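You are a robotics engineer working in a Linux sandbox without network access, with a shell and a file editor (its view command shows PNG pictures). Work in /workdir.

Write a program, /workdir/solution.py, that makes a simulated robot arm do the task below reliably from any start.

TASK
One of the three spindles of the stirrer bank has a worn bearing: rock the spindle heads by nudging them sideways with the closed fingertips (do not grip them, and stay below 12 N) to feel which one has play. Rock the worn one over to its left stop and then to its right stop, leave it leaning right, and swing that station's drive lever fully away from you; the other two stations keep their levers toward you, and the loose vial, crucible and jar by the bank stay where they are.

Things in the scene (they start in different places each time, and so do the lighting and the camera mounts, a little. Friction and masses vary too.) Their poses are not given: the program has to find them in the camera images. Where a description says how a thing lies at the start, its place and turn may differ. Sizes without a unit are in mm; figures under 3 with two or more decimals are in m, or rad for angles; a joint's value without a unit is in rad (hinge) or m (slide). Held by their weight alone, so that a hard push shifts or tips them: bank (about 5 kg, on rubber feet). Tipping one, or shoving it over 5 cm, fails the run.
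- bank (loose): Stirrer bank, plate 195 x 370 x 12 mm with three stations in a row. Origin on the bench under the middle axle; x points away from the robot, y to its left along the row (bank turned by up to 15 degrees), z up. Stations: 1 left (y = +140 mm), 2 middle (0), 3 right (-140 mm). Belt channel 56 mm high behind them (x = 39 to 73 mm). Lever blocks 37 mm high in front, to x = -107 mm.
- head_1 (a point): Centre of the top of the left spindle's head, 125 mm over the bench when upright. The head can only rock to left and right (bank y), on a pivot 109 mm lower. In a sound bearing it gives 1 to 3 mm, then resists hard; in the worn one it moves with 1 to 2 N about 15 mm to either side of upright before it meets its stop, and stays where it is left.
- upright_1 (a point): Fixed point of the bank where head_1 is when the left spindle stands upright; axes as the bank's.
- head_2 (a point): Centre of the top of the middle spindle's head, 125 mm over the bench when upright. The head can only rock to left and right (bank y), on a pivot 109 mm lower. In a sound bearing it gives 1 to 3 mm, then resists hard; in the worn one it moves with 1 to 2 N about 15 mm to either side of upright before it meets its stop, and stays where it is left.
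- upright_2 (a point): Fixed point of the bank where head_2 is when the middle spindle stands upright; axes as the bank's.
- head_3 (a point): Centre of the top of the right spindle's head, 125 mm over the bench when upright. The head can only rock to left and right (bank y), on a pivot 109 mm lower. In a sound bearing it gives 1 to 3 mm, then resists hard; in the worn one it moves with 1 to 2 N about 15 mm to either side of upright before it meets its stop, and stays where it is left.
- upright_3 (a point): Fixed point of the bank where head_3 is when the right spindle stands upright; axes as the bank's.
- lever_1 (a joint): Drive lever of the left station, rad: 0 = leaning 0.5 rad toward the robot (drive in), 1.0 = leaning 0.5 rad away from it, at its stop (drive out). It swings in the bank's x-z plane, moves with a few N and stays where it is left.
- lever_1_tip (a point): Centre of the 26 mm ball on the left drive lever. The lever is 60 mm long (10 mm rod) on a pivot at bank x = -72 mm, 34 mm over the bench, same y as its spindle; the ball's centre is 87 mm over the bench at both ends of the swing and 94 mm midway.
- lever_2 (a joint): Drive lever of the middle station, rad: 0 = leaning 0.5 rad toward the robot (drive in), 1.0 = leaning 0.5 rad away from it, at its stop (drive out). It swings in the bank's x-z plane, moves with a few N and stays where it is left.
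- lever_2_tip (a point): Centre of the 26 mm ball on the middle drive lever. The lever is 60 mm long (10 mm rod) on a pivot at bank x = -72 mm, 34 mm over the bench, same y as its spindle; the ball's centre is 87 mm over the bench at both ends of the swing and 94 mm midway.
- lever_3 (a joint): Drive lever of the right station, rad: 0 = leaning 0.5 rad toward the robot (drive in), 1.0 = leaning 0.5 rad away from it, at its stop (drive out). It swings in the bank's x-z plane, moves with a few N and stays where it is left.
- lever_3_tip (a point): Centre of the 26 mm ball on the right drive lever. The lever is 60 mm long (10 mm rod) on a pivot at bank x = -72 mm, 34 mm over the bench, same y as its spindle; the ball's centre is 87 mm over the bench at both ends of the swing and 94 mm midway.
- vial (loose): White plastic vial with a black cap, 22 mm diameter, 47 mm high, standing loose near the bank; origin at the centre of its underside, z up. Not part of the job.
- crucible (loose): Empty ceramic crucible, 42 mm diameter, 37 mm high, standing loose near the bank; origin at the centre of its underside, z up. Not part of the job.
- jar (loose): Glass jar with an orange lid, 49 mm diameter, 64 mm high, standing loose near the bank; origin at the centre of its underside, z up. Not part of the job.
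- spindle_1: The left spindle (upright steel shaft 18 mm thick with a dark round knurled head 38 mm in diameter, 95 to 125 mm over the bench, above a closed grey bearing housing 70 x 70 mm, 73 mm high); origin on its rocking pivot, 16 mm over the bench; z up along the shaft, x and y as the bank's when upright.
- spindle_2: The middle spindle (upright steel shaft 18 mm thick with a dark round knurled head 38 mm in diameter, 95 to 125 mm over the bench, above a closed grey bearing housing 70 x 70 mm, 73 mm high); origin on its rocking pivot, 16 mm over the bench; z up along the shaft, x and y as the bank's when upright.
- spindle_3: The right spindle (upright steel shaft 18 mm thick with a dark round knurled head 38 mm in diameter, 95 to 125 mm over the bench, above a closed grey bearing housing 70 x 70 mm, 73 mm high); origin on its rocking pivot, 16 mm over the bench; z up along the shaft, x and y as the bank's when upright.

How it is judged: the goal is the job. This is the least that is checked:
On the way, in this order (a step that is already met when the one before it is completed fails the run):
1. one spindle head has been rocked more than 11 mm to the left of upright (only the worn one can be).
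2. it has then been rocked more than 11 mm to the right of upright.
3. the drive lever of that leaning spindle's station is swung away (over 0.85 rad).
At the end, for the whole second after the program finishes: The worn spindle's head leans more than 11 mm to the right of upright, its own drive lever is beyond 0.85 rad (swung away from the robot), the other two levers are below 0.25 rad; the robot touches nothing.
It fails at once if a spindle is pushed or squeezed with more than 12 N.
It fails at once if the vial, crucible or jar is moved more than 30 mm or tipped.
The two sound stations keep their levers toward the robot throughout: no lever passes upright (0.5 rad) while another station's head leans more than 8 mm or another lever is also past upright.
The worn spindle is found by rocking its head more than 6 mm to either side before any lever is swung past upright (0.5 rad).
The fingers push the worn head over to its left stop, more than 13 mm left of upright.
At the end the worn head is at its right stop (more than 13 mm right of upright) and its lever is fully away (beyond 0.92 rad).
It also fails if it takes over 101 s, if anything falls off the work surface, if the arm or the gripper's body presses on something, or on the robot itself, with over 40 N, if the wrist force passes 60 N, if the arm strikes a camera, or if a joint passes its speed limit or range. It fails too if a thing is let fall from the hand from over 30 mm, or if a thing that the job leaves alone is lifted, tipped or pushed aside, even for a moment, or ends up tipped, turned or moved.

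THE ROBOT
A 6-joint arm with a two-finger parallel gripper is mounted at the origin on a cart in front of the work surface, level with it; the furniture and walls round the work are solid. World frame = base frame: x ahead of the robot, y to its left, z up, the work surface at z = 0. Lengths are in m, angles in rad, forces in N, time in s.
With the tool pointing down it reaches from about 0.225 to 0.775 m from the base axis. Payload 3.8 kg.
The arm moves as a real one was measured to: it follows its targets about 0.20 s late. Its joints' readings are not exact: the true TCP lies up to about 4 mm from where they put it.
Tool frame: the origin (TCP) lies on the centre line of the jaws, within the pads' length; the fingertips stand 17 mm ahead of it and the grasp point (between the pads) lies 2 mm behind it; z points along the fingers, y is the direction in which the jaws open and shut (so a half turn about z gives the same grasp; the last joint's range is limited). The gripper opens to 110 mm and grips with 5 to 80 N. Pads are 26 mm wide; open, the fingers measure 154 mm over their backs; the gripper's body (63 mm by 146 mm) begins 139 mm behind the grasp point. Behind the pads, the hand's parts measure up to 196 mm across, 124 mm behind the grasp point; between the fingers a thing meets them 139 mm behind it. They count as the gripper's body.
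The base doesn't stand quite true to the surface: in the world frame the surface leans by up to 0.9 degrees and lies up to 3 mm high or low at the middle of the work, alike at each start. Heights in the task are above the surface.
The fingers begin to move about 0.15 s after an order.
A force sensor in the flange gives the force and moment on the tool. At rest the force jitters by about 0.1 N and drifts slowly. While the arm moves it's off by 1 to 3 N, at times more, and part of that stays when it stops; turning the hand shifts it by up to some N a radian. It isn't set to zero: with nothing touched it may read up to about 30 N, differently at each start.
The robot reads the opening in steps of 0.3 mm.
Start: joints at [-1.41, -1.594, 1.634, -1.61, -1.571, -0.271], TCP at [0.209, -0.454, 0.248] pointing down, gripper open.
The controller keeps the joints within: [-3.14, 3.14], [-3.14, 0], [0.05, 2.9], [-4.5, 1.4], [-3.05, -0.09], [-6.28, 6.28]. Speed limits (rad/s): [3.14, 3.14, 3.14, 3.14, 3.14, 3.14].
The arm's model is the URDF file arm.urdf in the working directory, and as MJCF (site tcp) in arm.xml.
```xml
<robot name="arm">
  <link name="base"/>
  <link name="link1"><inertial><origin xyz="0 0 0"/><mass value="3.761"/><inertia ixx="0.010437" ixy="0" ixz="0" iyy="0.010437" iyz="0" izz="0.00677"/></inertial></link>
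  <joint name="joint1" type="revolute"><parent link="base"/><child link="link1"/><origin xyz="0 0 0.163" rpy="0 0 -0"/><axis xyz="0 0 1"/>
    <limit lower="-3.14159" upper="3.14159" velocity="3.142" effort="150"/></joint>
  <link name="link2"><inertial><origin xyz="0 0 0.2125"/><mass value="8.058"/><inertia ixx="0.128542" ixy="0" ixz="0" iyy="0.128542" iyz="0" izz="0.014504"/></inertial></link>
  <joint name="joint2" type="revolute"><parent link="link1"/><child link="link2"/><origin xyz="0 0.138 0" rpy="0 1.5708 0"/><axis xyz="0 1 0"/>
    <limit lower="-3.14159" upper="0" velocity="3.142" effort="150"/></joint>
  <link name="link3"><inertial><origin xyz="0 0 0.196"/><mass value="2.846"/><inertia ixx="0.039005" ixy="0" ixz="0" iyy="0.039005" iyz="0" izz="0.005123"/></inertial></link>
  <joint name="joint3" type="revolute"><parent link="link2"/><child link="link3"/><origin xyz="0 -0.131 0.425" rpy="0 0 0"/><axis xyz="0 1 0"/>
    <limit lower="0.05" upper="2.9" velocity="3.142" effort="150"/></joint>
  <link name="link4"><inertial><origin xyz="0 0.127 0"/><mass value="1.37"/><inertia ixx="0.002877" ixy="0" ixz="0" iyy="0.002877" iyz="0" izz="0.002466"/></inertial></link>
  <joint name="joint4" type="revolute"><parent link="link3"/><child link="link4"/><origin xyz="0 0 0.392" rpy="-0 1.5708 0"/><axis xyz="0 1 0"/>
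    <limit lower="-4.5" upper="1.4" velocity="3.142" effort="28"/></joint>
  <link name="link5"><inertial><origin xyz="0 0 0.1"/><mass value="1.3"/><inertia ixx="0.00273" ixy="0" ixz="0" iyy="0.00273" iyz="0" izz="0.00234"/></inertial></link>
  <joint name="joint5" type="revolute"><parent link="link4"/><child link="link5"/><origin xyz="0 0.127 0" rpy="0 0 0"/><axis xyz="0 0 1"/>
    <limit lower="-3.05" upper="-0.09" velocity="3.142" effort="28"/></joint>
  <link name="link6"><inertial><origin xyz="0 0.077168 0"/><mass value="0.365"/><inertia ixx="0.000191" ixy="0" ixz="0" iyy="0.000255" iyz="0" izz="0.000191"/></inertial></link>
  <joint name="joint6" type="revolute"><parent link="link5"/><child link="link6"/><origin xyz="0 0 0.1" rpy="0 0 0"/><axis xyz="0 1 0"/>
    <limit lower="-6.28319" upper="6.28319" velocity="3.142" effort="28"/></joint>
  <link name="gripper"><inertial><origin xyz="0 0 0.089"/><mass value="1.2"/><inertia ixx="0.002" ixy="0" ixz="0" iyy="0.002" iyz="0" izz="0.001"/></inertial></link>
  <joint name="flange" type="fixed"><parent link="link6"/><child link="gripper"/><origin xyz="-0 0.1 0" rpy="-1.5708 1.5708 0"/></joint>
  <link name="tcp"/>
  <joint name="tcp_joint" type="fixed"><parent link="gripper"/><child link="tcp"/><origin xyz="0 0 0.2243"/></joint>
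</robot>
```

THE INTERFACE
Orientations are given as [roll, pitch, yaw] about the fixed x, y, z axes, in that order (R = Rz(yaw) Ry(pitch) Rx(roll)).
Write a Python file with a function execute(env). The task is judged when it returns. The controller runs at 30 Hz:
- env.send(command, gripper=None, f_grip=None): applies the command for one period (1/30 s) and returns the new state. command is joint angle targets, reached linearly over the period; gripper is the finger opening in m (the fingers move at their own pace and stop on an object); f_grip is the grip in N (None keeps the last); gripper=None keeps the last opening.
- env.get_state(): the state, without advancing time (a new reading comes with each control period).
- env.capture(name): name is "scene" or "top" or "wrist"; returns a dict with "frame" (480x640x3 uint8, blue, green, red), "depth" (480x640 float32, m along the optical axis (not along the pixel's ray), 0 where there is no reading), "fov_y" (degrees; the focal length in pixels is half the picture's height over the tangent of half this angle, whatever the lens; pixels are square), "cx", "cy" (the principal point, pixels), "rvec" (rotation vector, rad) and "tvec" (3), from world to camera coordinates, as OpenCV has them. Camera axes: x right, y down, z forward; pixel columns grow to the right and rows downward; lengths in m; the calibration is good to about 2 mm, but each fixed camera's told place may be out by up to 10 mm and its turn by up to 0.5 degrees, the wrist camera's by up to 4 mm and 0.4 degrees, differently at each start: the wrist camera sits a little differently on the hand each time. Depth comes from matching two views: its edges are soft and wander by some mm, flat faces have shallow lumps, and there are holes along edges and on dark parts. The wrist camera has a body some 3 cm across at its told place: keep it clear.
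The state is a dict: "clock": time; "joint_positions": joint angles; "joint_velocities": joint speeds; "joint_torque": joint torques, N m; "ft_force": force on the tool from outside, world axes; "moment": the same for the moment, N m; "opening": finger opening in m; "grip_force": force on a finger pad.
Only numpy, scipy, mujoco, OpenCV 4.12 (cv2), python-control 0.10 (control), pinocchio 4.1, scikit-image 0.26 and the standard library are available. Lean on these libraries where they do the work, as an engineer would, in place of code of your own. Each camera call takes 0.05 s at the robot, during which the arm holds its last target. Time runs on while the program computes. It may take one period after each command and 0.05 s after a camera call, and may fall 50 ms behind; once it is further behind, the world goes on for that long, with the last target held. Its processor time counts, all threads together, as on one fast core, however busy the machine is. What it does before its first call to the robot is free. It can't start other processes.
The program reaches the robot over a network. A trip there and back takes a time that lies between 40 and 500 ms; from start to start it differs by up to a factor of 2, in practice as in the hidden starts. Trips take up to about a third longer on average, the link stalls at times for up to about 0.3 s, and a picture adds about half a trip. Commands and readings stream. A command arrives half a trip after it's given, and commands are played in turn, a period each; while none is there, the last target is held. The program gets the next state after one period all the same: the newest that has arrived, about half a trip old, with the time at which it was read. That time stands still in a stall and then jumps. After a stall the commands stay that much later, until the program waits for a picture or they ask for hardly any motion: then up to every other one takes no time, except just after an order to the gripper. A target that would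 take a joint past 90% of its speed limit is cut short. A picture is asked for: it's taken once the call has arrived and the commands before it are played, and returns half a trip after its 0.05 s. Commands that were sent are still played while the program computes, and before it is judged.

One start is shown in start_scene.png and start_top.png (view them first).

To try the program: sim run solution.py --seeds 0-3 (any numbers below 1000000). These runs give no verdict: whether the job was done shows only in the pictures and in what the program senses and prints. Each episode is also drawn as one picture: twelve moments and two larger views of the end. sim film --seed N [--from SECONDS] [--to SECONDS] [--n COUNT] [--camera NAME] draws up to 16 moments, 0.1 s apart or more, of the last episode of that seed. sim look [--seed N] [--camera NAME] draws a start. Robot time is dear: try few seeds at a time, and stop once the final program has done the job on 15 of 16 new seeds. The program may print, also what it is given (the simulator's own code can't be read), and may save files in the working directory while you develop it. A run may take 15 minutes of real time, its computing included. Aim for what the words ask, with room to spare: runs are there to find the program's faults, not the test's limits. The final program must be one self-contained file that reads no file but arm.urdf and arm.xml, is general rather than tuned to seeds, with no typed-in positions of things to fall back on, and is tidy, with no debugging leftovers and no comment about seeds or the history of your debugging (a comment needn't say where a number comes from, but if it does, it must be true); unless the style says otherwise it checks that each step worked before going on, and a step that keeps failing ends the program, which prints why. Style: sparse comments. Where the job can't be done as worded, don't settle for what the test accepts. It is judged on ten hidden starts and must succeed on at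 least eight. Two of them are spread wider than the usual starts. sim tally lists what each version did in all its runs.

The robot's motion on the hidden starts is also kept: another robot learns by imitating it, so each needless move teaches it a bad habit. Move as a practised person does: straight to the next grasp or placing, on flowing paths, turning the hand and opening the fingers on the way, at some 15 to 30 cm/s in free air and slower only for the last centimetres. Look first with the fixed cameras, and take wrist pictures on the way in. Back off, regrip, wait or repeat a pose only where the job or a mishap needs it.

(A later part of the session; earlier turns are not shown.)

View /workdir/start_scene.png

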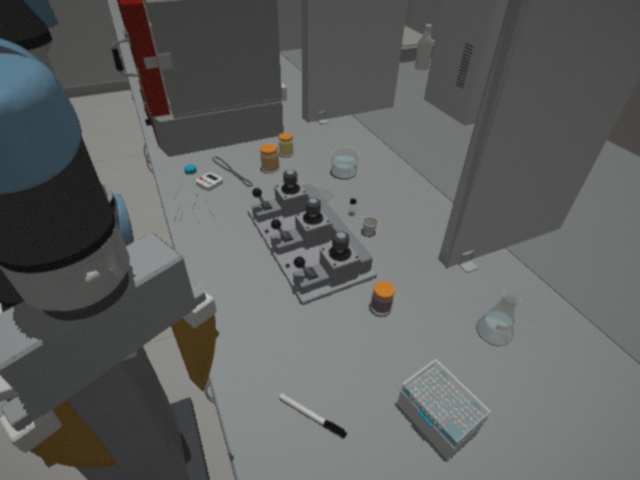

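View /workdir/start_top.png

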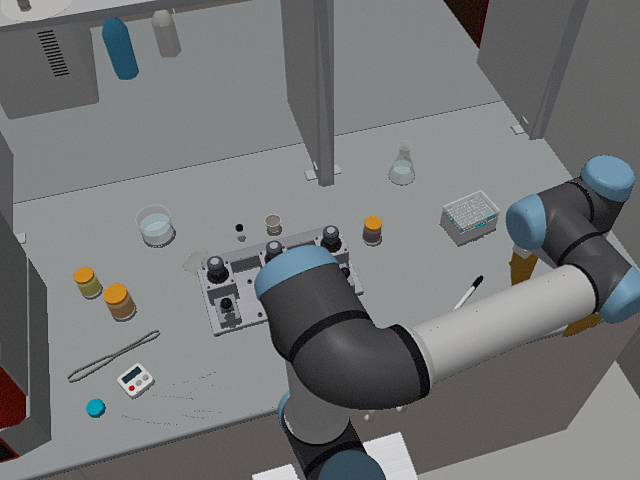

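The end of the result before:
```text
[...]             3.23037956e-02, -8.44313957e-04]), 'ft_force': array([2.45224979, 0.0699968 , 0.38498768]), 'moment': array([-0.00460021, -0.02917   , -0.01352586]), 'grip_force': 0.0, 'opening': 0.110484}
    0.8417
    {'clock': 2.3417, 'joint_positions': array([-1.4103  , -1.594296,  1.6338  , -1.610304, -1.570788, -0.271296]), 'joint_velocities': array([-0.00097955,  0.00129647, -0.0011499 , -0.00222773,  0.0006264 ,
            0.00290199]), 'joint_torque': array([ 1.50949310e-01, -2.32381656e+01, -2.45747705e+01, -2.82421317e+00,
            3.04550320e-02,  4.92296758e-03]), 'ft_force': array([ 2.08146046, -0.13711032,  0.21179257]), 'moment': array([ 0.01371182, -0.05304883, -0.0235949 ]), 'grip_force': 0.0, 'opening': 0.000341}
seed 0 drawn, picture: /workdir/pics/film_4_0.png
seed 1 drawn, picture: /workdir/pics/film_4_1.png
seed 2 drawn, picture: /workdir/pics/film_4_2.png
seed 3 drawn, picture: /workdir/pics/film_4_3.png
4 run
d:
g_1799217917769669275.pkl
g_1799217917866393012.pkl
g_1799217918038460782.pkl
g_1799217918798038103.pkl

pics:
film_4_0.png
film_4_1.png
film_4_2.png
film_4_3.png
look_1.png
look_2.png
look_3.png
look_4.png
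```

```bash
cd /workdir; cat > u.py <<'E'
import numpy as np,cv2,pickle,glob,mujoco
np.set_printoptions(precision=4,suppress=True,linewidth=170)
M=mujoco.MjModel.from_xml_path('arm.xml');D=mujoco.MjData(M)
def fk(q):
    D.qpos[:]=q;mujoco.mj_kinematics(M,D);return D.site_xpos[0].copy(),D.site_xmat[0].reshape(3,3).copy()
def cloud(c):
    f=240/np.tan(np.radians(c['fov_y'])/2);v,u=np.mgrid[:480,:640];z=c['depth']
    R=cv2.Rodrigues(np.array(c['rvec'],float))[0];t=np.ravel(c['tvec'])
    P=np.dstack([(u-c['cx'])/f*z,(v-c['cy'])/f*z,z]);return (P-t)@R,z>0,-R.T@t,R
def hmap(P,x=(0,1.1),y=(-.7,.7),res=.002,z=(-.02,.2)):
    H=np.full((int((x[1]-x[0])/res),int((y[1]-y[0])/res)),-1.)
    i=((x[1]-P[:,0])/res).astype(int);j=((y[1]-P[:,1])/res).astype(int);k=(i>=0)&(j>=0)&(i<H.shape[0])&(j<H.shape[1])
    np.maximum.at(H,(i[k],j[k]),P[k,2]);im=cv2.applyColorMap((np.clip((H-z[0])/(z[1]-z[0]),0,1)*255).astype('u1'),cv2.COLORMAP_TURBO);im[H==-1]=0;return im
E
cat > a.py <<'E'
from u import *
for i,f in enumerate(sorted(glob.glob('d/g_*'))):
    o=pickle.load(open(f,'rb'));p,R=fk(o['s']['joint_positions'])
    for n in ('scene','top','wrist'):
        c=o[n];P,ok,C,Rc=cloud(c);print(n,c['fov_y'],c['cx'],c['cy'],C,Rc[2])
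    print('cam in tool',R.T@(C-p),'\n',R.T@Rc.T)
    if i==0:
        print(p,R)
        ims=[]
        for n in ('scene','top'):
            P,ok,C,Rc=cloud(o[n]);ims.append(hmap(P[ok]))
        c=o['wrist2'];d=cv2.applyColorMap((np.clip(c['depth']/.4,0,1)*255).astype('u1'),cv2.COLORMAP_TURBO)
        cv2.imwrite('a.png',np.vstack([np.hstack(ims),np.pad(np.hstack([c['frame'],d]),((0,0),(0,ims[0].shape[1]*2-1280),(0,0)))]))
        P,ok,C,Rc=cloud(c);Q=(P[ok]-p)@R;Q=Q[Q[:,2]<.05]
        for z in np.arange(-.1,.03,.005):
            k=Q[(Q[:,2]>z)&(Q[:,2]<z+.005)]
            if len(k):print(round(z,3),len(k),np.percentile(k[:,0],[2,50,98]),np.percentile(k[:,1],[2,50,98]))
E
python a.py
```

View /workdir/a.png

View /workdir/pics/film_4_0.png

```text
scene 61.096509231621084 322.38191506565244 239.25087496469035 [ 0.2985 -0.7373  0.6873] [ 0.3483  0.6877 -0.6371]
top 40.30715780093639 321.69358033386675 237.3630588170689 [-0.3098  0.1258  1.3176] [ 0.5784 -0.1496 -0.8019]
wrist 52.0503205930612 313.7845895936404 240.08257987602695 [ 0.221  -0.5366  0.452 ] [-0.0988  0.2152 -0.9716]
cam in tool [-0.0798 -0.0239 -0.2039] 
 [[ 0.0001  0.9716  0.2368]
 [-1.      0.      0.0003]
 [ 0.0003 -0.2368  0.9716]]
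[ 0.2093 -0.4541  0.2481] [[-0.4185  0.9082 -0.    ]
 [ 0.9082  0.4185  0.    ]
 [ 0.      0.     -1.    ]]
-0.1 2944 [-0.013  -0.0122 -0.0108] [-0.0353  0.0019  0.0398]
-0.095 3481 [-0.0129 -0.0119 -0.0105] [-0.0351  0.0035  0.0391]
-0.09 3104 [-0.0129 -0.012  -0.0104] [-0.0342  0.0028  0.0386]
-0.085 2683 [-0.0129 -0.012  -0.0105] [-0.0339  0.0026  0.0381]
-0.08 2239 [-0.0128 -0.012  -0.0103] [-0.0332  0.0016  0.0376]
-0.075 2055 [-0.0128 -0.0119 -0.0096] [-0.0352  0.0001  0.0385]
-0.07 1963 [-0.0129 -0.0119 -0.0095] [-0.036   0.0016  0.0397]
-0.065 1687 [-0.0128 -0.0119 -0.0063] [-0.0344  0.0009  0.039 ]
-0.06 1394 [-0.0128 -0.0119 -0.0092] [-0.0297  0.0021  0.035 ]
-0.055 1196 [-0.0129 -0.0119 -0.0064] [-0.0279  0.0047  0.0391]
-0.05 1005 [-0.0128 -0.0118 -0.0087] [-0.0263  0.0024  0.0333]
-0.045 912 [-0.0129 -0.0117 -0.0031] [-0.0266  0.0021  0.0344]
-0.04 786 [-0.0129 -0.0116 -0.0013] [-0.0239  0.0013  0.031 ]
-0.035 685 [-0.0128 -0.0114  0.0049] [-0.0246  0.0024  0.0356]
-0.03 580 [-0.0127 -0.0114 -0.004 ] [-0.021   0.0022  0.0304]
-0.025 491 [-0.0127 -0.0114  0.0047] [-0.0191  0.0029  0.0415]
-0.02 406 [-0.0127 -0.0112 -0.0069] [-0.0191  0.0015  0.0234]
-0.015 312 [-0.0127 -0.0112 -0.0007] [-0.0147  0.0036  0.0306]
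-0.01 319 [-0.0124 -0.011   0.0041] [-0.0132  0.0037  0.0419]
-0.005 247 [-0.0122 -0.011   0.0044] [-0.0126  0.0018  0.0379]
0.0 166 [-0.0122 -0.0112  0.0364] [-0.01    0.0037  0.0733]
0.005 134 [-0.0121 -0.0109  0.0213] [-0.0152  0.0031  0.0714]
0.01 57 [-0.012  -0.0106  0.0656] [-0.0084  0.003   0.1245]
0.015 29 [-0.0109 -0.0083  0.0667] [-0.0366  0.0048  0.103 ]
0.02 11 [-0.0092 -0.0046  0.0432] [-0.0405  0.0139  0.0272]
0.025 17 [-0.0076 -0.0017  0.068 ] [-0.038   0.0102  0.1242]
scene 61.096509231621084 322.38191506565244 239.25087496469035 [ 0.2857 -0.7414  0.6978] [ 0.3299  0.6959 -0.6379]
top 40.30715780093639 321.69358033386675 237.3630588170689 [-0.3048  0.116   1.3448] [ 0.5821 -0.1435 -0.8003]
wrist 52.0503205930612 313.7845895936404 240.08257987602695 [ 0.221  -0.5366  0.452 ] [-0.0988  0.2152 -0.9716]
cam in tool [-0.0798 -0.0239 -0.2039] 
 [[ 0.0001  0.9716  0.2368]
 [-1.     -0.      0.0003]
 [ 0.0003 -0.2368  0.9716]]
scene 61.096509231621084 322.38191506565244 239.25087496469035 [ 0.2748 -0.7539  0.6933] [ 0.3398  0.6843 -0.6452]
top 40.30715780093639 321.69358033386675 237.3630588170689 [-0.3195  0.1162  1.351 ] [ 0.5869 -0.1406 -0.7973]
wrist 52.0503205930612 313.7845895936404 240.08257987602695 [ 0.221  -0.5366  0.452 ] [-0.0988  0.2152 -0.9716]
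cam in tool [-0.0798 -0.0239 -0.2039] 
 [[ 0.0001  0.9716  0.2368]
 [-1.     -0.      0.0003]
 [ 0.0003 -0.2368  0.9716]]
scene 61.096509231621084 322.38191506565244 239.25087496469035 [ 0.2807 -0.7568  0.6886] [ 0.3311  0.6935 -0.6398]
top 40.30715780093639 321.69358033386675 237.3630588170689 [-0.3045  0.135   1.3252] [ 0.5922 -0.1491 -0.7919]
wrist 52.0503205930612 313.7845895936404 240.08257987602695 [ 0.221  -0.5366  0.452 ] [-0.0988  0.2152 -0.9716]
cam in tool [-0.0798 -0.0239 -0.2039] 
 [[ 0.0001  0.9716  0.2368]
 [-1.     -0.      0.0003]
 [ 0.0003 -0.2368  0.9716]]
```

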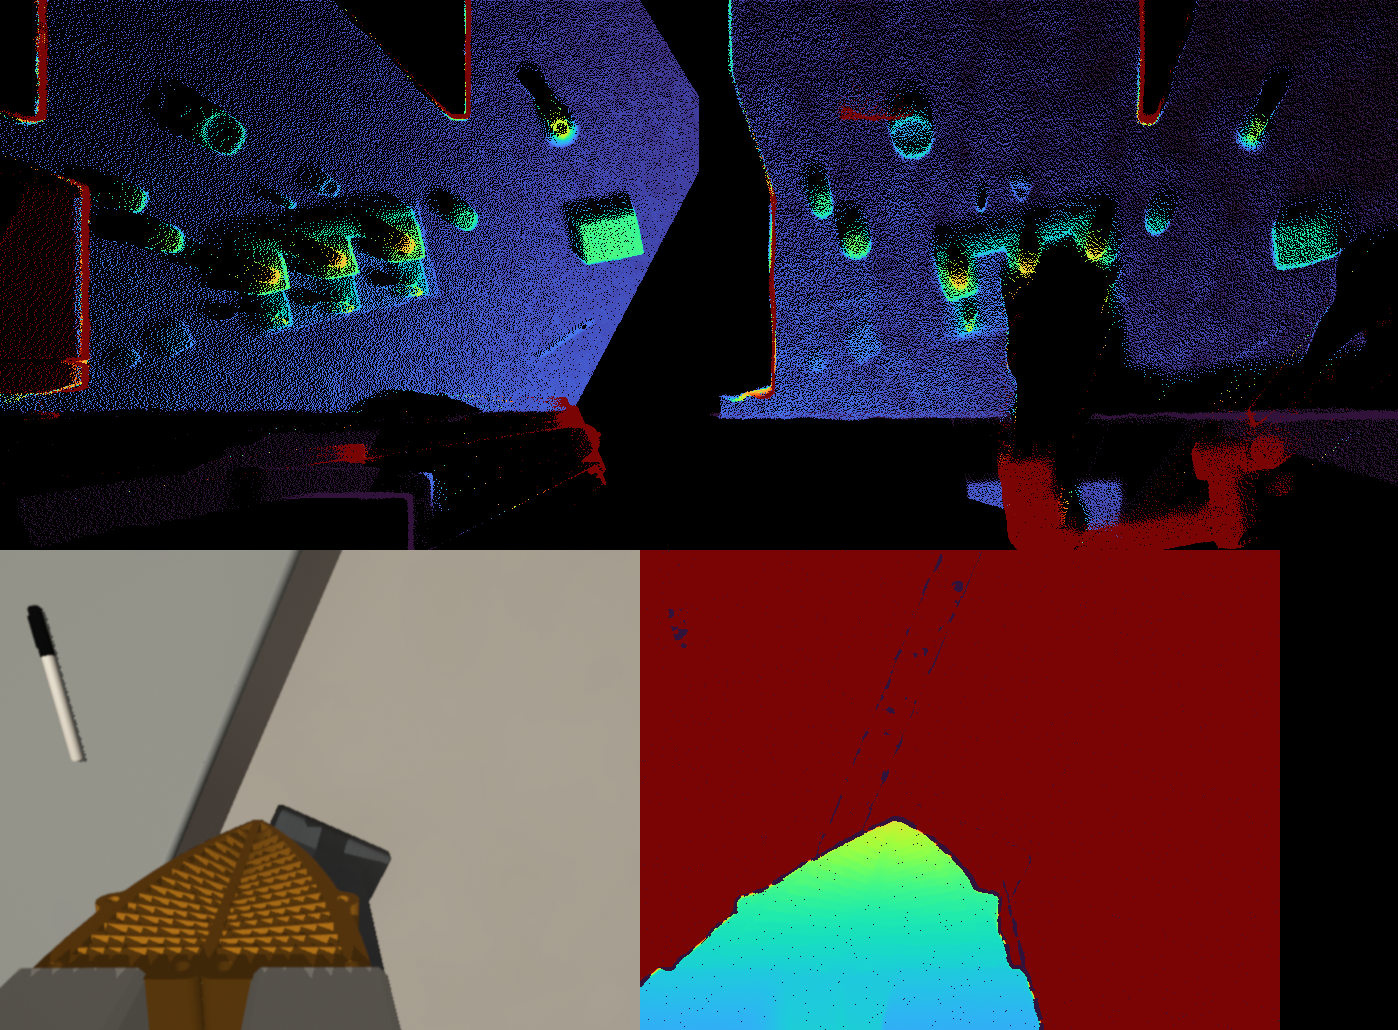

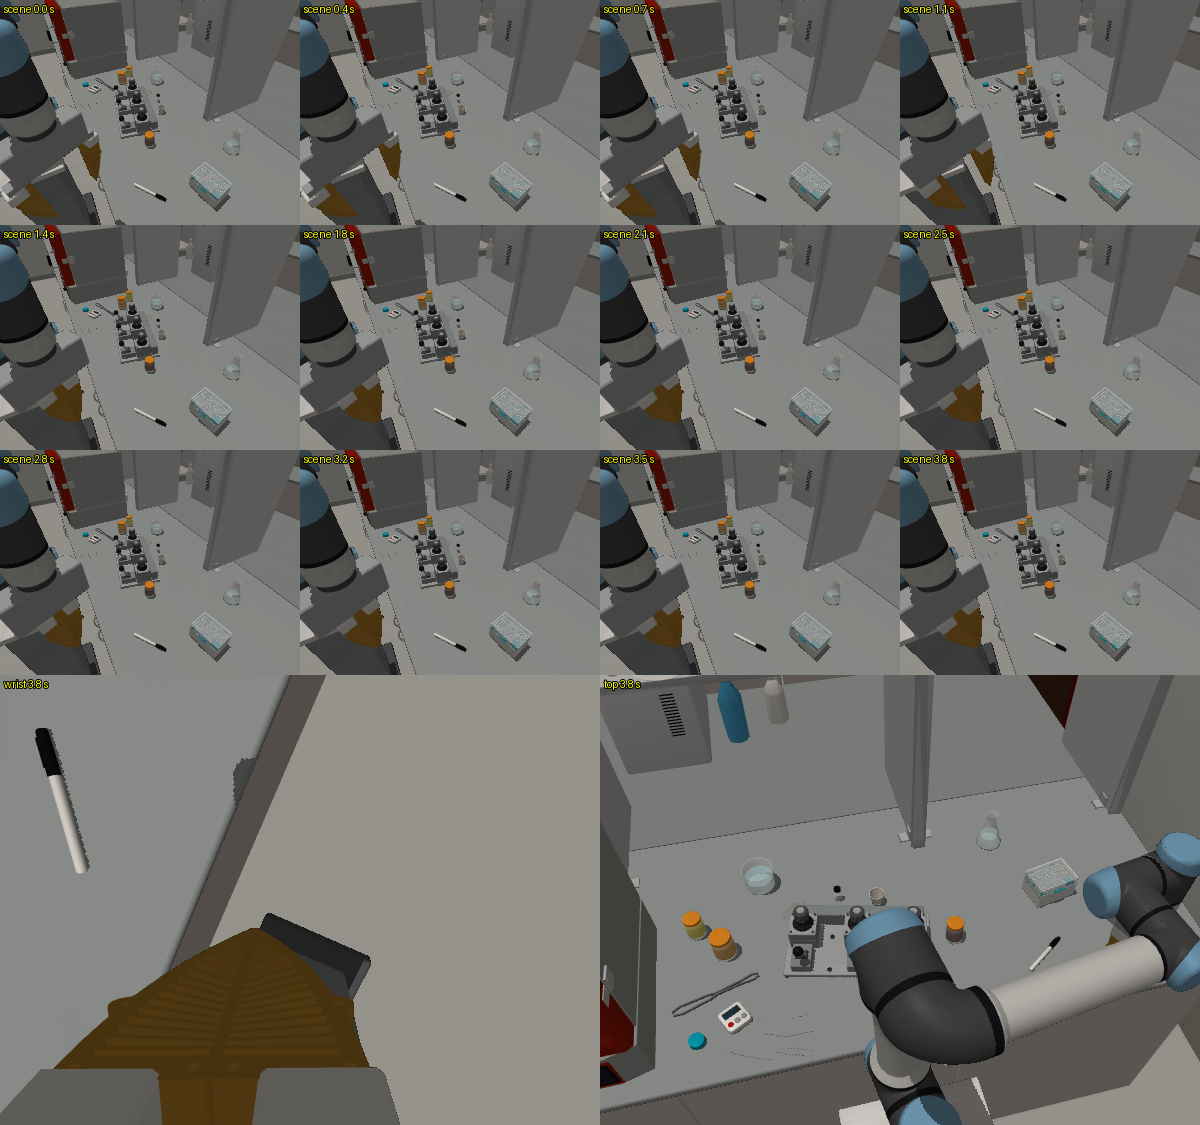

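```bash
cd /workdir; cat > loc.py <<'E'
from u import *
from scipy.optimize import least_squares
from scipy.spatial.transform import Rotation as Rot
ST=(.14,0,-.14)
def box(p,lo,hi):
    lo,hi=np.array(lo),np.array(hi);d=np.abs(p-(lo+hi)/2)-(hi-lo)/2
    return np.linalg.norm(np.maximum(d,0),axis=1)+np.minimum(d.max(1),0)
def cyl(p,r,z0,z1):
    d=np.c_[np.hypot(p[:,0],p[:,1])-r,np.abs(p[:,2]-(z0+z1)/2)-(z1-z0)/2]
    return np.linalg.norm(np.maximum(d,0),axis=1)+np.minimum(d.max(1),0)
def sdf(p):
    s=p.copy();s[:,1]-=np.clip(np.round(p[:,1]/.14),-1,1)*.14
    return np.min([box(s,(-.035,-.035,0),(.035,.035,.073)),cyl(s,.019,.095,.125),cyl(s,.009,0,.1),
      box(p,(.039,-.17,0),(.073,.17,.056)),box(s,(-.107,-.02,0),(-.035,.02,.037)),np.linalg.norm(s-(-.1008,0,.0867),axis=1)-.013],axis=0)
def plane(P):
    P=P[(P[:,0]>.33)&(P[:,0]<.85)&(abs(P[:,1])<.45)&(abs(P[:,2])<.04)][::10]
    A=np.c_[P[:,:2],np.ones(len(P))]
    return least_squares(lambda c:A@c-P[:,2],[0,0,np.median(P[:,2])],loss='cauchy',f_scale=.002).x
def coarse(P):
    res=.005;x0,y0=.2,-.55;n=(160,220)
    ij=np.floor((P[:,:2]-(x0,y0))/res).astype(int);k=(ij>=0).all(1)&(ij<n).all(1)&(P[:,2]<.15)&(P[:,2]>-.02)
    H=np.full(n,-1,'f4');np.maximum.at(H,tuple(ij[k].T),P[k,2])
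    best=(-1e9,)
    g=(np.mgrid[-45:46,-45:46]*res).reshape(2,-1).T
    for yaw in np.radians(np.arange(-30,31,3)):
        b=g@np.array([[np.cos(yaw),-np.sin(yaw)],[np.sin(yaw),np.cos(yaw)]]);sc=0
        for z in (.03,.05,.07,.09,.115):
            d=sdf(np.c_[b,np.full(len(b),z)]).reshape(91,91)
            T=np.where(d<.004,1,np.where(d<.04,-.3,0)).astype('f4')
            I=np.where(H<-.5,0,np.where(H>z-.008,1,-.3)).astype('f4')
            sc=sc+cv2.filter2D(I,-1,T,borderType=cv2.BORDER_CONSTANT)
        i,j=np.unravel_index(sc.argmax(),n)
        if sc.max()>best[0]:best=(sc.max(),x0+(i+.5)*res,y0+(j+.5)*res,yaw)
    return best
def refine(P,x):
    tb=lambda x,P:(P-(x[0],x[1],0))@Rot.from_euler('z',x[2]).as_matrix()
    Q=P[(P[:,2]>.022)&(sdf(tb(x,P))<.015)];Q=Q[::max(1,len(Q)//2500)]
    r=least_squares(lambda x:sdf(tb(x,Q)),x,loss='cauchy',f_scale=.002,x_scale=[1,1,7]);return r.x,np.mean(abs(r.fun)<.003),len(Q)
if __name__=='__main__':
  import time
  for i,f in enumerate(sorted(glob.glob('d/g_*'))):
    o=pickle.load(open(f,'rb'))
    for n in ('scene','top'):
        t=time.time();P,ok,C,Rc=cloud(o[n]);P=P[ok];c=plane(P);P[:,2]-=P[:,:2]@c[:2]+c[2]
        b=coarse(P);print(n,c,np.array(b),refine(P,b[1:]),time.time()-t)
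E
python loc.py
cat > grab2.py <<'E'
import sys;sys.path.insert(0,'/workdir')
E
cat u.py <(sed -e '1d' -e '/^if __name__/,$d' loc.py) > base.py
cat >> base.py <<'E'
import time
def ik(p,R,q):
    q=q.copy();J=np.zeros((6,6))
    for _ in range(20):
        a,B=fk(q);e=np.r_[p-a,Rot.from_matrix(R@B.T).as_rotvec()]
        if abs(e).max()<1e-6:break
        mujoco.mj_comPos(M,D);mujoco.mj_jacSite(M,D,J[:3],J[3:],0);q+=np.linalg.solve(J,e)
    return q
class A:
    def __init__(s,env):s.env=env;s.s=env.get_state();s.q=s.s['joint_positions'].copy();s.p,s.R=fk(s.q);s.log=[];s.tag=''
    def go(s,p,R,g=None):
        s.p,s.R=np.array(p),R;s.q=ik(s.p,R,s.q);s.s=s.env.send(s.q,gripper=g,f_grip=None if g is None else 40)
        s.log.append((s.tag,s.s['clock'],s.p,fk(s.s['joint_positions'])[0],s.s['ft_force'],s.s['moment'],s.s['joint_torque'],s.s['opening']))
    def move(s,p,R,T,g=None):
        p0,R0=s.p,s.R;rv=Rot.from_matrix(R@R0.T).as_rotvec();n=int(T*30)
        for i in range(1,n+1):
            u=i/n;u=u**3*(10-15*u+6*u*u);s.go(p0+u*(p-p0),Rot.from_rotvec(rv*u).as_matrix()@R0,g if i==1 else None)
    def hold(s,T):
        for i in range(int(T*30)):s.go(s.p,s.R)
E
cat base.py > e1.py; cat >> e1.py <<'E'
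def execute(env):
    o={'scene':env.capture('scene')};a=A(env)
    P,ok,C,Rc=cloud(o['scene']);P=P[ok];c=plane(P);P[:,2]-=P[:,:2]@c[:2]+c[2]
    x=refine(P,coarse(P)[1:])[0];o['x']=x;print(x)
    B=Rot.from_euler('z',x[2]).as_matrix();O=np.r_[x[:2],0];R=B@np.array([[0,-1,0],[-1,0,0],[0,0,-1.]])
    a.move(O+B@(-.02,-.19,.23),R,3,0.)
    o['w0']=env.capture('wrist');a.hold(.6);o['w1']=env.capture('wrist');o['q1']=a.s['joint_positions'];print(o['q1'])
    a.move(O+B@(0,-.19,.165),R,1);a.hold(.6);o['w2']=env.capture('wrist');o['q2']=a.s['joint_positions']
    a.move(O+B@(0,-.05,.165),R,1);a.hold(.6);o['w3']=env.capture('wrist');o['q3']=a.s['joint_positions']
    for v in (.004,.01,.02):
        a.tag='v%g'%v
        for i in range(60):a.go(a.p+B[:,1]*v/30,R)
        a.hold(1)
    o['top']=env.capture('top');o['scene2']=env.capture('scene')
    o['log']=a.log
    pickle.dump(o,open('/workdir/d/e1_%d.pkl'%(time.time_ns()),'wb'))
E
sim run e1.py --seeds 1-2
```

```text
scene [-0.0113  0.0118  0.0101] [3274.8801    0.5825    0.0275    0.2094] (array([0.5813, 0.0275, 0.2345]), np.float64(0.7122203098106713), 2905) 0.8355839252471924
top [-0.0151  0.0133  0.0025] [3012.99      0.5725    0.0425    0.2094] (array([0.5731, 0.0434, 0.2248]), np.float64(0.5211596913724573), 4277) 0.8762104511260986
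scene [-0.0107  0.0034  0.    ] [3505.4302    0.5825    0.0075    0.0524] (array([0.582 , 0.0073, 0.0498]), np.float64(0.703369225425495), 2879) 0.7722253799438477
top [-0.0151  0.0023  0.0184] [2970.1702    0.5775   -0.0025    0.0524] (array([ 0.5786, -0.0022,  0.0418]), np.float64(0.5305841924398625), 4365) 0.8792634010314941
scene [-0.0126  0.0142  0.0099] [3770.8901    0.5525   -0.0375   -0.2094] (array([ 0.5508, -0.0355, -0.1884]), np.float64(0.7353787152444871), 3129) 0.8655745983123779
top [-0.0108  0.0097  0.0173] [2472.8601    0.5625   -0.0375   -0.2094] (array([ 0.5625, -0.0399, -0.2048]), np.float64(0.506631989596879), 3845) 0.839324951171875
scene [-0.0183  0.0138  0.0197] [3669.24      0.5775    0.0225   -0.2618] (array([ 0.5783,  0.0232, -0.2424]), np.float64(0.6988457502623295), 2859) 0.8116836547851562
top [-0.0128  0.0077  0.0117] [2271.8201    0.5875    0.0225   -0.2094] (array([ 0.5827,  0.024 , -0.2538]), np.float64(0.5281157513975666), 3041) 0.8135542869567871
seed 1: ran (20.15 s, 0.79 s of it while the program computed)
  peaks (forces smoothed over 0.04 s; joint_speed as a share of its limit): {'wrist_N': 1.05, 'joint_speed': 0.38}
  printed:
    [0.5813 0.0275 0.2345]
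    [-0.4764 -1.2818  1.3228 -1.6118 -1.5708 -2.2817]
seed 2: ran (19.84 s, 0.65 s of it while the program computed)
  peaks (forces smoothed over 0.04 s; joint_speed as a share of its limit): {'wrist_N': 1.04, 'joint_speed': 0.34}
  printed:
    [ 0.5508 -0.0355 -0.1884]
    [-0.6651 -1.4906  1.5731 -1.6534 -1.5708 -2.0475]
seed 1 drawn, picture: /workdir/pics/film_6_1.png
seed 2 drawn, picture: /workdir/pics/film_6_2.png
2 run
```

```bash
cd /workdir; python -c "import matplotlib" ; cat > a.py <<'E'
from base import *
rows=[]
for f in sorted(glob.glob('d/e1_*')):
    o=pickle.load(open(f,'rb'))
    rows.append(np.hstack([o[k]['frame'] for k in ('w1','w2','w3')]))
    if len(rows)==1: rows.append(np.hstack([cv2.applyColorMap((np.clip((cloud(o[k])[0][...,2]+.02)/.17,0,1)*255*cloud(o[k])[1]).astype('u1'),cv2.COLORMAP_TURBO) for k in ('w1','w2','w3')]))
    for k in ('w0','w1','w2','w3'):
        P,ok,C,Rc=cloud(o[k]);P=P[ok];c=plane(P);P[:,2]-=P[:,:2]@c[:2]+c[2];print(k,c,refine(P,o['x']))
    for l in o['log'][::8]:print(l[0],l[1],l[2],(l[3]-l[2])*1e3,l[4])
cv2.imwrite('a.png',np.vstack(rows))
E
python a.py | head -100
```

View /workdir/a.png

```text
w0 [-0.009   0.0022  0.008 ] (array([0.5765, 0.0292, 0.2385]), np.float64(0.8383301707779887), 2635)
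w1 [-0.0089  0.0022  0.0079] (array([0.5774, 0.0291, 0.2306]), np.float64(0.846444780635401), 2644)
w2 [-0.0092  0.0026  0.0082] (array([0.5781, 0.0294, 0.2239]), np.float64(0.8206686930091185), 2632)
w3 [-0.0091  0.0041  0.0087] (array([0.578 , 0.0297, 0.2257]), np.float64(0.869928400954654), 2514)
 1.0583 [ 0.2093 -0.4541  0.2481] [-0.0054 -0.0039  0.0002] [ 0.8843 -5.2336 -2.2654]
 1.325 [ 0.2127 -0.4516  0.2479] [-3.3853 -2.4959  0.1549] [ 0.3725 -4.4714 -2.1615]
 1.5917 [ 0.229  -0.4396  0.2472] [-18.0535 -13.3002   0.8092] [-0.0373 -4.3357 -2.3794]
 1.8583 [ 0.2628 -0.4147  0.2457] [-40.6744 -30.0235   1.833 ] [ 0.203  -4.5375 -0.0598]
 2.125 [ 0.313  -0.3777  0.2434] [-63.6701 -47.2277   2.8966] [ 0.2637 -3.0267 -1.9626]
 2.3917 [ 0.3747 -0.3322  0.2406] [-81.0816 -60.5034   3.721 ] [ 2.214  -2.7938 -0.8019]
 2.6583 [ 0.4405 -0.2838  0.2375] [-89.2036 -66.9546   4.1217] [ 2.2476 -1.4712  0.1889]
 2.925 [ 0.5022 -0.2384  0.2347] [-86.4578 -65.1652   4.106 ] [ 0.1381 -0.0462 -1.2339]
 3.1917 [ 0.5525 -0.2014  0.2324] [-73.3099 -55.3713   3.5905] [ 1.2902  1.1213 -4.0649]
 3.4583 [ 0.5863 -0.1765  0.2309] [-52.408  -39.5757   2.6239] [-1.551   1.8045 -1.3176]
 3.725 [ 0.6026 -0.1644  0.2302] [-28.658  -21.5813   1.4316] [-1.1813  2.7412 -3.3793]
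 3.9917 [ 0.606  -0.1619  0.23  ] [-9.1843 -6.8738  0.4571] [-4.1581  1.9903 -2.384 ]
 4.5833 [ 0.606  -0.1619  0.23  ] [-0.0429 -0.0318 -0.004 ] [-3.672   1.5274 -2.0649]
 4.85 [ 0.606  -0.1619  0.23  ] [-0.0029 -0.0071  0.0025] [-3.523   1.5489 -2.4886]
 5.4333 [ 0.6067 -0.1618  0.2277] [-0.6907 -0.1652  2.3023] [-3.5172  1.2978 -2.2416]
 5.7 [ 0.6133 -0.1602  0.2055] [-7.0066 -1.711  23.6065] [-3.8509  1.3437 -2.0745]
 5.9667 [ 0.6223 -0.158   0.1756] [-11.5752  -2.8863  39.3145] [-4.7718  1.6195 -1.7282]
 6.2333 [ 0.6255 -0.1573  0.165 ] [-6.3068 -1.5965 21.4009] [-3.5159  2.765  -2.045 ]
 6.5 [ 0.6255 -0.1573  0.165 ] [-1.0295 -0.206   3.1337] [-2.8947  1.2874 -2.3934]
 6.7667 [ 0.6255 -0.1573  0.165 ] [-0.0791 -0.0152  0.2146] [-3.214   1.6079 -1.4721]
 7.3583 [ 0.6243 -0.1525  0.165 ] [ 1.1569 -4.8334  0.002 ] [-3.295   1.6321 -1.4556]
 7.625 [ 0.6132 -0.106   0.165 ] [ 11.7739 -49.3856  -0.0337] [-3.2023  1.0718 -2.1763]
 7.8917 [ 0.5982 -0.0433  0.165 ] [ 19.8288 -82.0926  -0.0442] [-3.013   0.7854 -2.6652]
 8.1583 [ 0.5929 -0.0212  0.165 ] [ 11.2643 -44.5886   0.1158] [-1.9528  1.5457 -2.6633]
 8.425 [ 0.5929 -0.0211  0.165 ] [ 1.8655 -6.6411  0.1744] [-3.2569  1.863  -2.0476]
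 8.6917 [ 0.5929 -0.0211  0.165 ] [ 0.1408 -0.4671  0.0229] [-3.3114  1.2236 -2.2818]
v0.004 9.2833 [ 0.5928 -0.0205  0.165 ] [ 0.1563 -0.6476  0.0024] [-3.0413  1.6277 -2.1646]
v0.004 9.55 [ 0.5925 -0.0194  0.165 ] [ 0.3236 -1.3545  0.0001] [-2.9648  1.549  -2.0907]
v0.004 9.8167 [ 0.5923 -0.0184  0.165 ] [ 0.3412 -1.4289 -0.0021] [-3.1093  1.4005 -1.8296]
v0.004 10.0833 [ 0.592  -0.0174  0.165 ] [ 0.342  -1.4323 -0.0033] [-2.7895  1.1836 -1.8332]
v0.004 10.35 [ 0.5918 -0.0163  0.165 ] [ 0.3457 -1.4378  0.0011] [-3.3175  0.9487 -1.9098]
v0.004 10.6167 [ 0.5915 -0.0153  0.165 ] [ 0.3478 -1.437   0.0054] [-2.5695  1.6471 -2.2174]
v0.004 10.8833 [ 0.5913 -0.0142  0.165 ] [ 0.3433 -1.4399  0.0013] [-2.5454  1.0633 -2.0056]
v0.004 11.15 [ 0.5911 -0.0133  0.165 ] [ 0.3129 -1.3005  0.0028] [-2.9269  1.3576 -2.694 ]
v0.004 11.4167 [ 0.5911 -0.0133  0.165 ] [ 0.0725 -0.3033 -0.0004] [-3.0209  1.2756 -2.3138]
v0.004 11.6833 [ 0.5911 -0.0133  0.165 ] [ 0.0059 -0.0262 -0.0029] [-2.7985  0.8804 -2.3872]
v0.004 11.95 [ 0.5911 -0.0133  0.165 ] [ 0.0006 -0.0034  0.0005] [-3.2258  0.996  -2.1703]
v0.01 12.2167 [ 0.5908 -0.0124  0.165 ] [ 0.2339 -0.9723  0.0005] [-2.6658  1.2041 -2.2422]
v0.01 12.4833 [ 0.5902 -0.0098  0.165 ] [ 0.7583 -3.1858 -0.0068] [-3.2847  1.094  -1.8722]
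v0.01 12.75 [ 0.5896 -0.0072  0.165 ] [ 0.8525 -3.5686  0.0021] [-3.5833  1.0044 -1.8588]
v0.01 13.0167 [ 0.589  -0.0046  0.165 ] [ 0.8609 -3.592   0.0027] [-3.1118  0.755  -2.0576]
v0.01 13.2833 [ 0.5884 -0.002   0.165 ] [ 0.8583 -3.5922 -0.0045] [-2.7641  1.7266 -2.0025]
v0.01 13.55 [0.5877 0.0006 0.165 ] [ 0.8604 -3.5904  0.0024] [-2.9128  1.4515 -2.0152]
v0.01 13.8167 [0.5871 0.0032 0.165 ] [ 0.856  -3.592  -0.0019] [-2.6731  1.2135 -2.6851]
v0.01 14.0833 [0.5865 0.0058 0.165 ] [ 0.8585 -3.5929 -0.0046] [-2.8493  1.5278 -1.9579]
v0.01 14.35 [0.5864 0.0061 0.165 ] [ 0.3195 -1.3172  0.0012] [-3.1528  1.1167 -1.9628]
v0.01 14.6167 [0.5864 0.0061 0.165 ] [ 0.0288 -0.1068  0.0052] [-3.329   1.5047 -2.4451]
v0.01 14.8833 [0.5864 0.0061 0.165 ] [ 0.0062 -0.0035  0.0072] [-3.0637  1.4836 -2.307 ]
v0.02 15.15 [0.5863 0.0068 0.165 ] [ 0.1554 -0.6476  0.0014] [-3.2992  1.2547 -2.5976]
v0.02 15.4167 [0.585  0.0119 0.165 ] [ 1.35   -5.6534 -0.0038] [-2.8977  1.0087 -2.0495]
v0.02 15.6833 [0.5838 0.0171 0.165 ] [ 1.6891 -7.0736 -0.0022] [-3.3805  1.6212 -2.6235]
v0.02 15.95 [0.5825 0.0223 0.165 ] [ 1.7164 -7.1796 -0.0035] [-3.2021  1.0016 -2.0069]
v0.02 16.2167 [0.5813 0.0275 0.165 ] [ 1.7222 -7.1875  0.0031] [-3.4846  0.889  -2.1443]
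v0.02 16.4833 [0.5801 0.0327 0.165 ] [ 1.7216 -7.188  -0.0055] [-3.5503  0.8297 -2.121 ]
v0.02 16.75 [0.5788 0.0379 0.165 ] [ 1.7199 -7.182  -0.0051] [-3.6181  1.5169 -1.6094]
v0.02 17.0167 [0.5776 0.0431 0.165 ] [ 1.723  -7.1906  0.0036] [-3.0011  1.2768 -2.1348]
v0.02 17.2833 [0.5771 0.045  0.165 ] [ 0.9497 -3.9452  0.0037] [-2.5708  1.1593 -2.1062]
v0.02 17.55 [0.5771 0.045  0.165 ] [ 0.1025 -0.4323  0.0005] [-3.058   1.3886 -2.3222]
v0.02 17.8167 [0.5771 0.045  0.165 ] [ 0.0076 -0.0314  0.0007] [-3.284   1.3177 -2.4295]
v0.02 18.0833 [0.5771 0.045  0.165 ] [0.0011 0.001  0.0017] [-2.8254  1.2048 -2.1158]
w0 [-0.0057  0.0032  0.006 ] (array([ 0.557 , -0.0433, -0.1856]), np.float64(0.8496355964710395), 2607)
w1 [-0.0056  0.0035  0.006 ] (array([ 0.5574, -0.0436, -0.189 ]), np.float64(0.8458917076864824), 2641)
w2 [-0.0056  0.0035  0.0057] (array([ 0.5586, -0.0432, -0.2037]), np.float64(0.8411251980982567), 2524)
w3 [-0.0049  0.0047  0.0057] (array([ 0.5588, -0.0429, -0.2061]), np.float64(0.8775430359937402), 2556)
 0.9 [ 0.2093 -0.4541  0.2481] [-0.0039 -0.0032  0.0002] [-0.4496 -1.3862 -7.0628]
 1.1667 [ 0.2117 -0.4521  0.2479] [-2.4409 -2.0077  0.1548] [-0.2699 -2.041  -7.06  ]
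 1.4333 [ 0.2235 -0.4424  0.2472] [-12.7934 -10.5393   0.7995] [ 0.1969 -2.4172 -8.2131]
 1.7 [ 0.2479 -0.4223  0.2457] [-28.4963 -23.509    1.7847] [-0.5956 -2.7004 -7.7264]
 1.9667 [ 0.2842 -0.3924  0.2434] [-44.3202 -36.6989   2.7922] [-0.4664 -1.2761 -7.1823]
 2.2333 [ 0.3287 -0.3558  0.2406] [-56.1747 -46.7411   3.5664] [-1.0751 -0.5465 -8.095 ]
 2.5 [ 0.3762 -0.3167  0.2375] [-61.5456 -51.4316   3.9264] [-0.8135 -1.3028 -7.4541]
 2.7667 [ 0.4207 -0.28    0.2347] [-59.4045 -49.8112   3.7594] [-1.0547  1.3761 -9.3175]
 3.0333 [ 0.4569 -0.2502  0.2324] [-50.1525 -42.0977   3.2449] [-0.6825 -0.3639 -6.2841]
 3.3 [ 0.4813 -0.2301  0.2309] [-35.6539 -29.9104   2.3305] [-1.1908 -1.408  -7.0116]
 3.5667 [ 0.4931 -0.2204  0.2302] [-19.2887 -16.1419   1.2475] [-1.9926  0.7828 -7.1083]
 3.8333 [ 0.4956 -0.2184  0.23  ] [-5.9948 -4.9945  0.3854] [-2.6633  0.1899 -6.7535]
 4.4 [ 0.4956 -0.2184  0.23  ] [-0.0381 -0.0285  0.0012] [-2.2619 -0.1662 -7.4264]
 4.6667 [ 0.4956 -0.2184  0.23  ] [-0.0062 -0.0025 -0.0004] [-2.0645 -0.2981 -7.0821]
 5.2333 [ 0.4963 -0.2185  0.2277] [-0.6972  0.1335  2.3016] [-2.1475 -0.1364 -7.0176]
 5.5 [ 0.503  -0.2198  0.2055] [-6.9724  1.3027 23.2922] [-3.0592 -0.326  -6.8874]
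 5.7667 [ 0.512  -0.2215  0.1756] [-11.2198   2.0536  37.6518] [-2.1011 -0.9057 -5.6903]
 6.0333 [ 0.5152 -0.2221  0.165 ] [-5.8673  1.0479 19.7204] [-3.0015  0.7799 -6.2298]
 6.3 [ 0.5152 -0.2221  0.165 ] [-0.8921  0.1904  2.7042] [-1.2972 -0.4248 -7.7531]
 6.5667 [ 0.5152 -0.2221  0.165 ] [-0.0731  0.0188  0.1829] [-2.4657  0.1174 -7.1719]
 7.1333 [ 0.5162 -0.2172  0.165 ] [-0.9331 -4.8831 -0.0026] [-2.6006 -0.2593 -7.0421]
 7.4 [ 0.5251 -0.1704  0.165 ] [ -9.3788 -49.1991  -0.0248] [-2.652  -1.0454 -7.2105]
 7.6667 [ 0.5372 -0.107   0.165 ] [-14.8952 -79.6924  -0.0593] [-1.4485 -1.0087 -6.9478]
 7.9333 [ 0.5414 -0.0847  0.165 ] [ -7.363  -41.8019   0.0275] [-3.1093 -0.5536 -7.3921]
 8.2 [ 0.5415 -0.0846  0.165 ] [-0.9525 -5.8447  0.0375] [-1.7777  0.07   -6.9625]
 8.4667 [ 0.5415 -0.0846  0.165 ] [-0.0649 -0.4148  0.0023] [-1.5546 -0.5371 -7.3587]
v0.004 9.0333 [ 0.5416 -0.0839  0.165 ] [-0.1262 -0.6575 -0.0041] [-2.4148 -0.5161 -7.7739]
v0.004 9.3 [ 0.5418 -0.0829  0.165 ] [-0.2491 -1.3153  0.005 ] [-2.0141 -0.9076 -7.7102]
v0.004 9.5667 [ 0.542  -0.0819  0.165 ] [-0.2626 -1.3825  0.0007] [-1.9098 -0.5119 -7.1983]
v0.004 9.8333 [ 0.5422 -0.0808  0.165 ] [-0.2657 -1.3851 -0.0009] [-2.0811 -0.7126 -7.238 ]
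v0.004 10.1 [ 0.5424 -0.0798  0.165 ] [-0.2659 -1.3852 -0.0013] [-2.315  -0.4407 -7.8043]
v0.004 10.3667 [ 0.5426 -0.0787  0.165 ] [-0.2618 -1.389  -0.001 ] [-2.2484 -0.6071 -7.3231]
```

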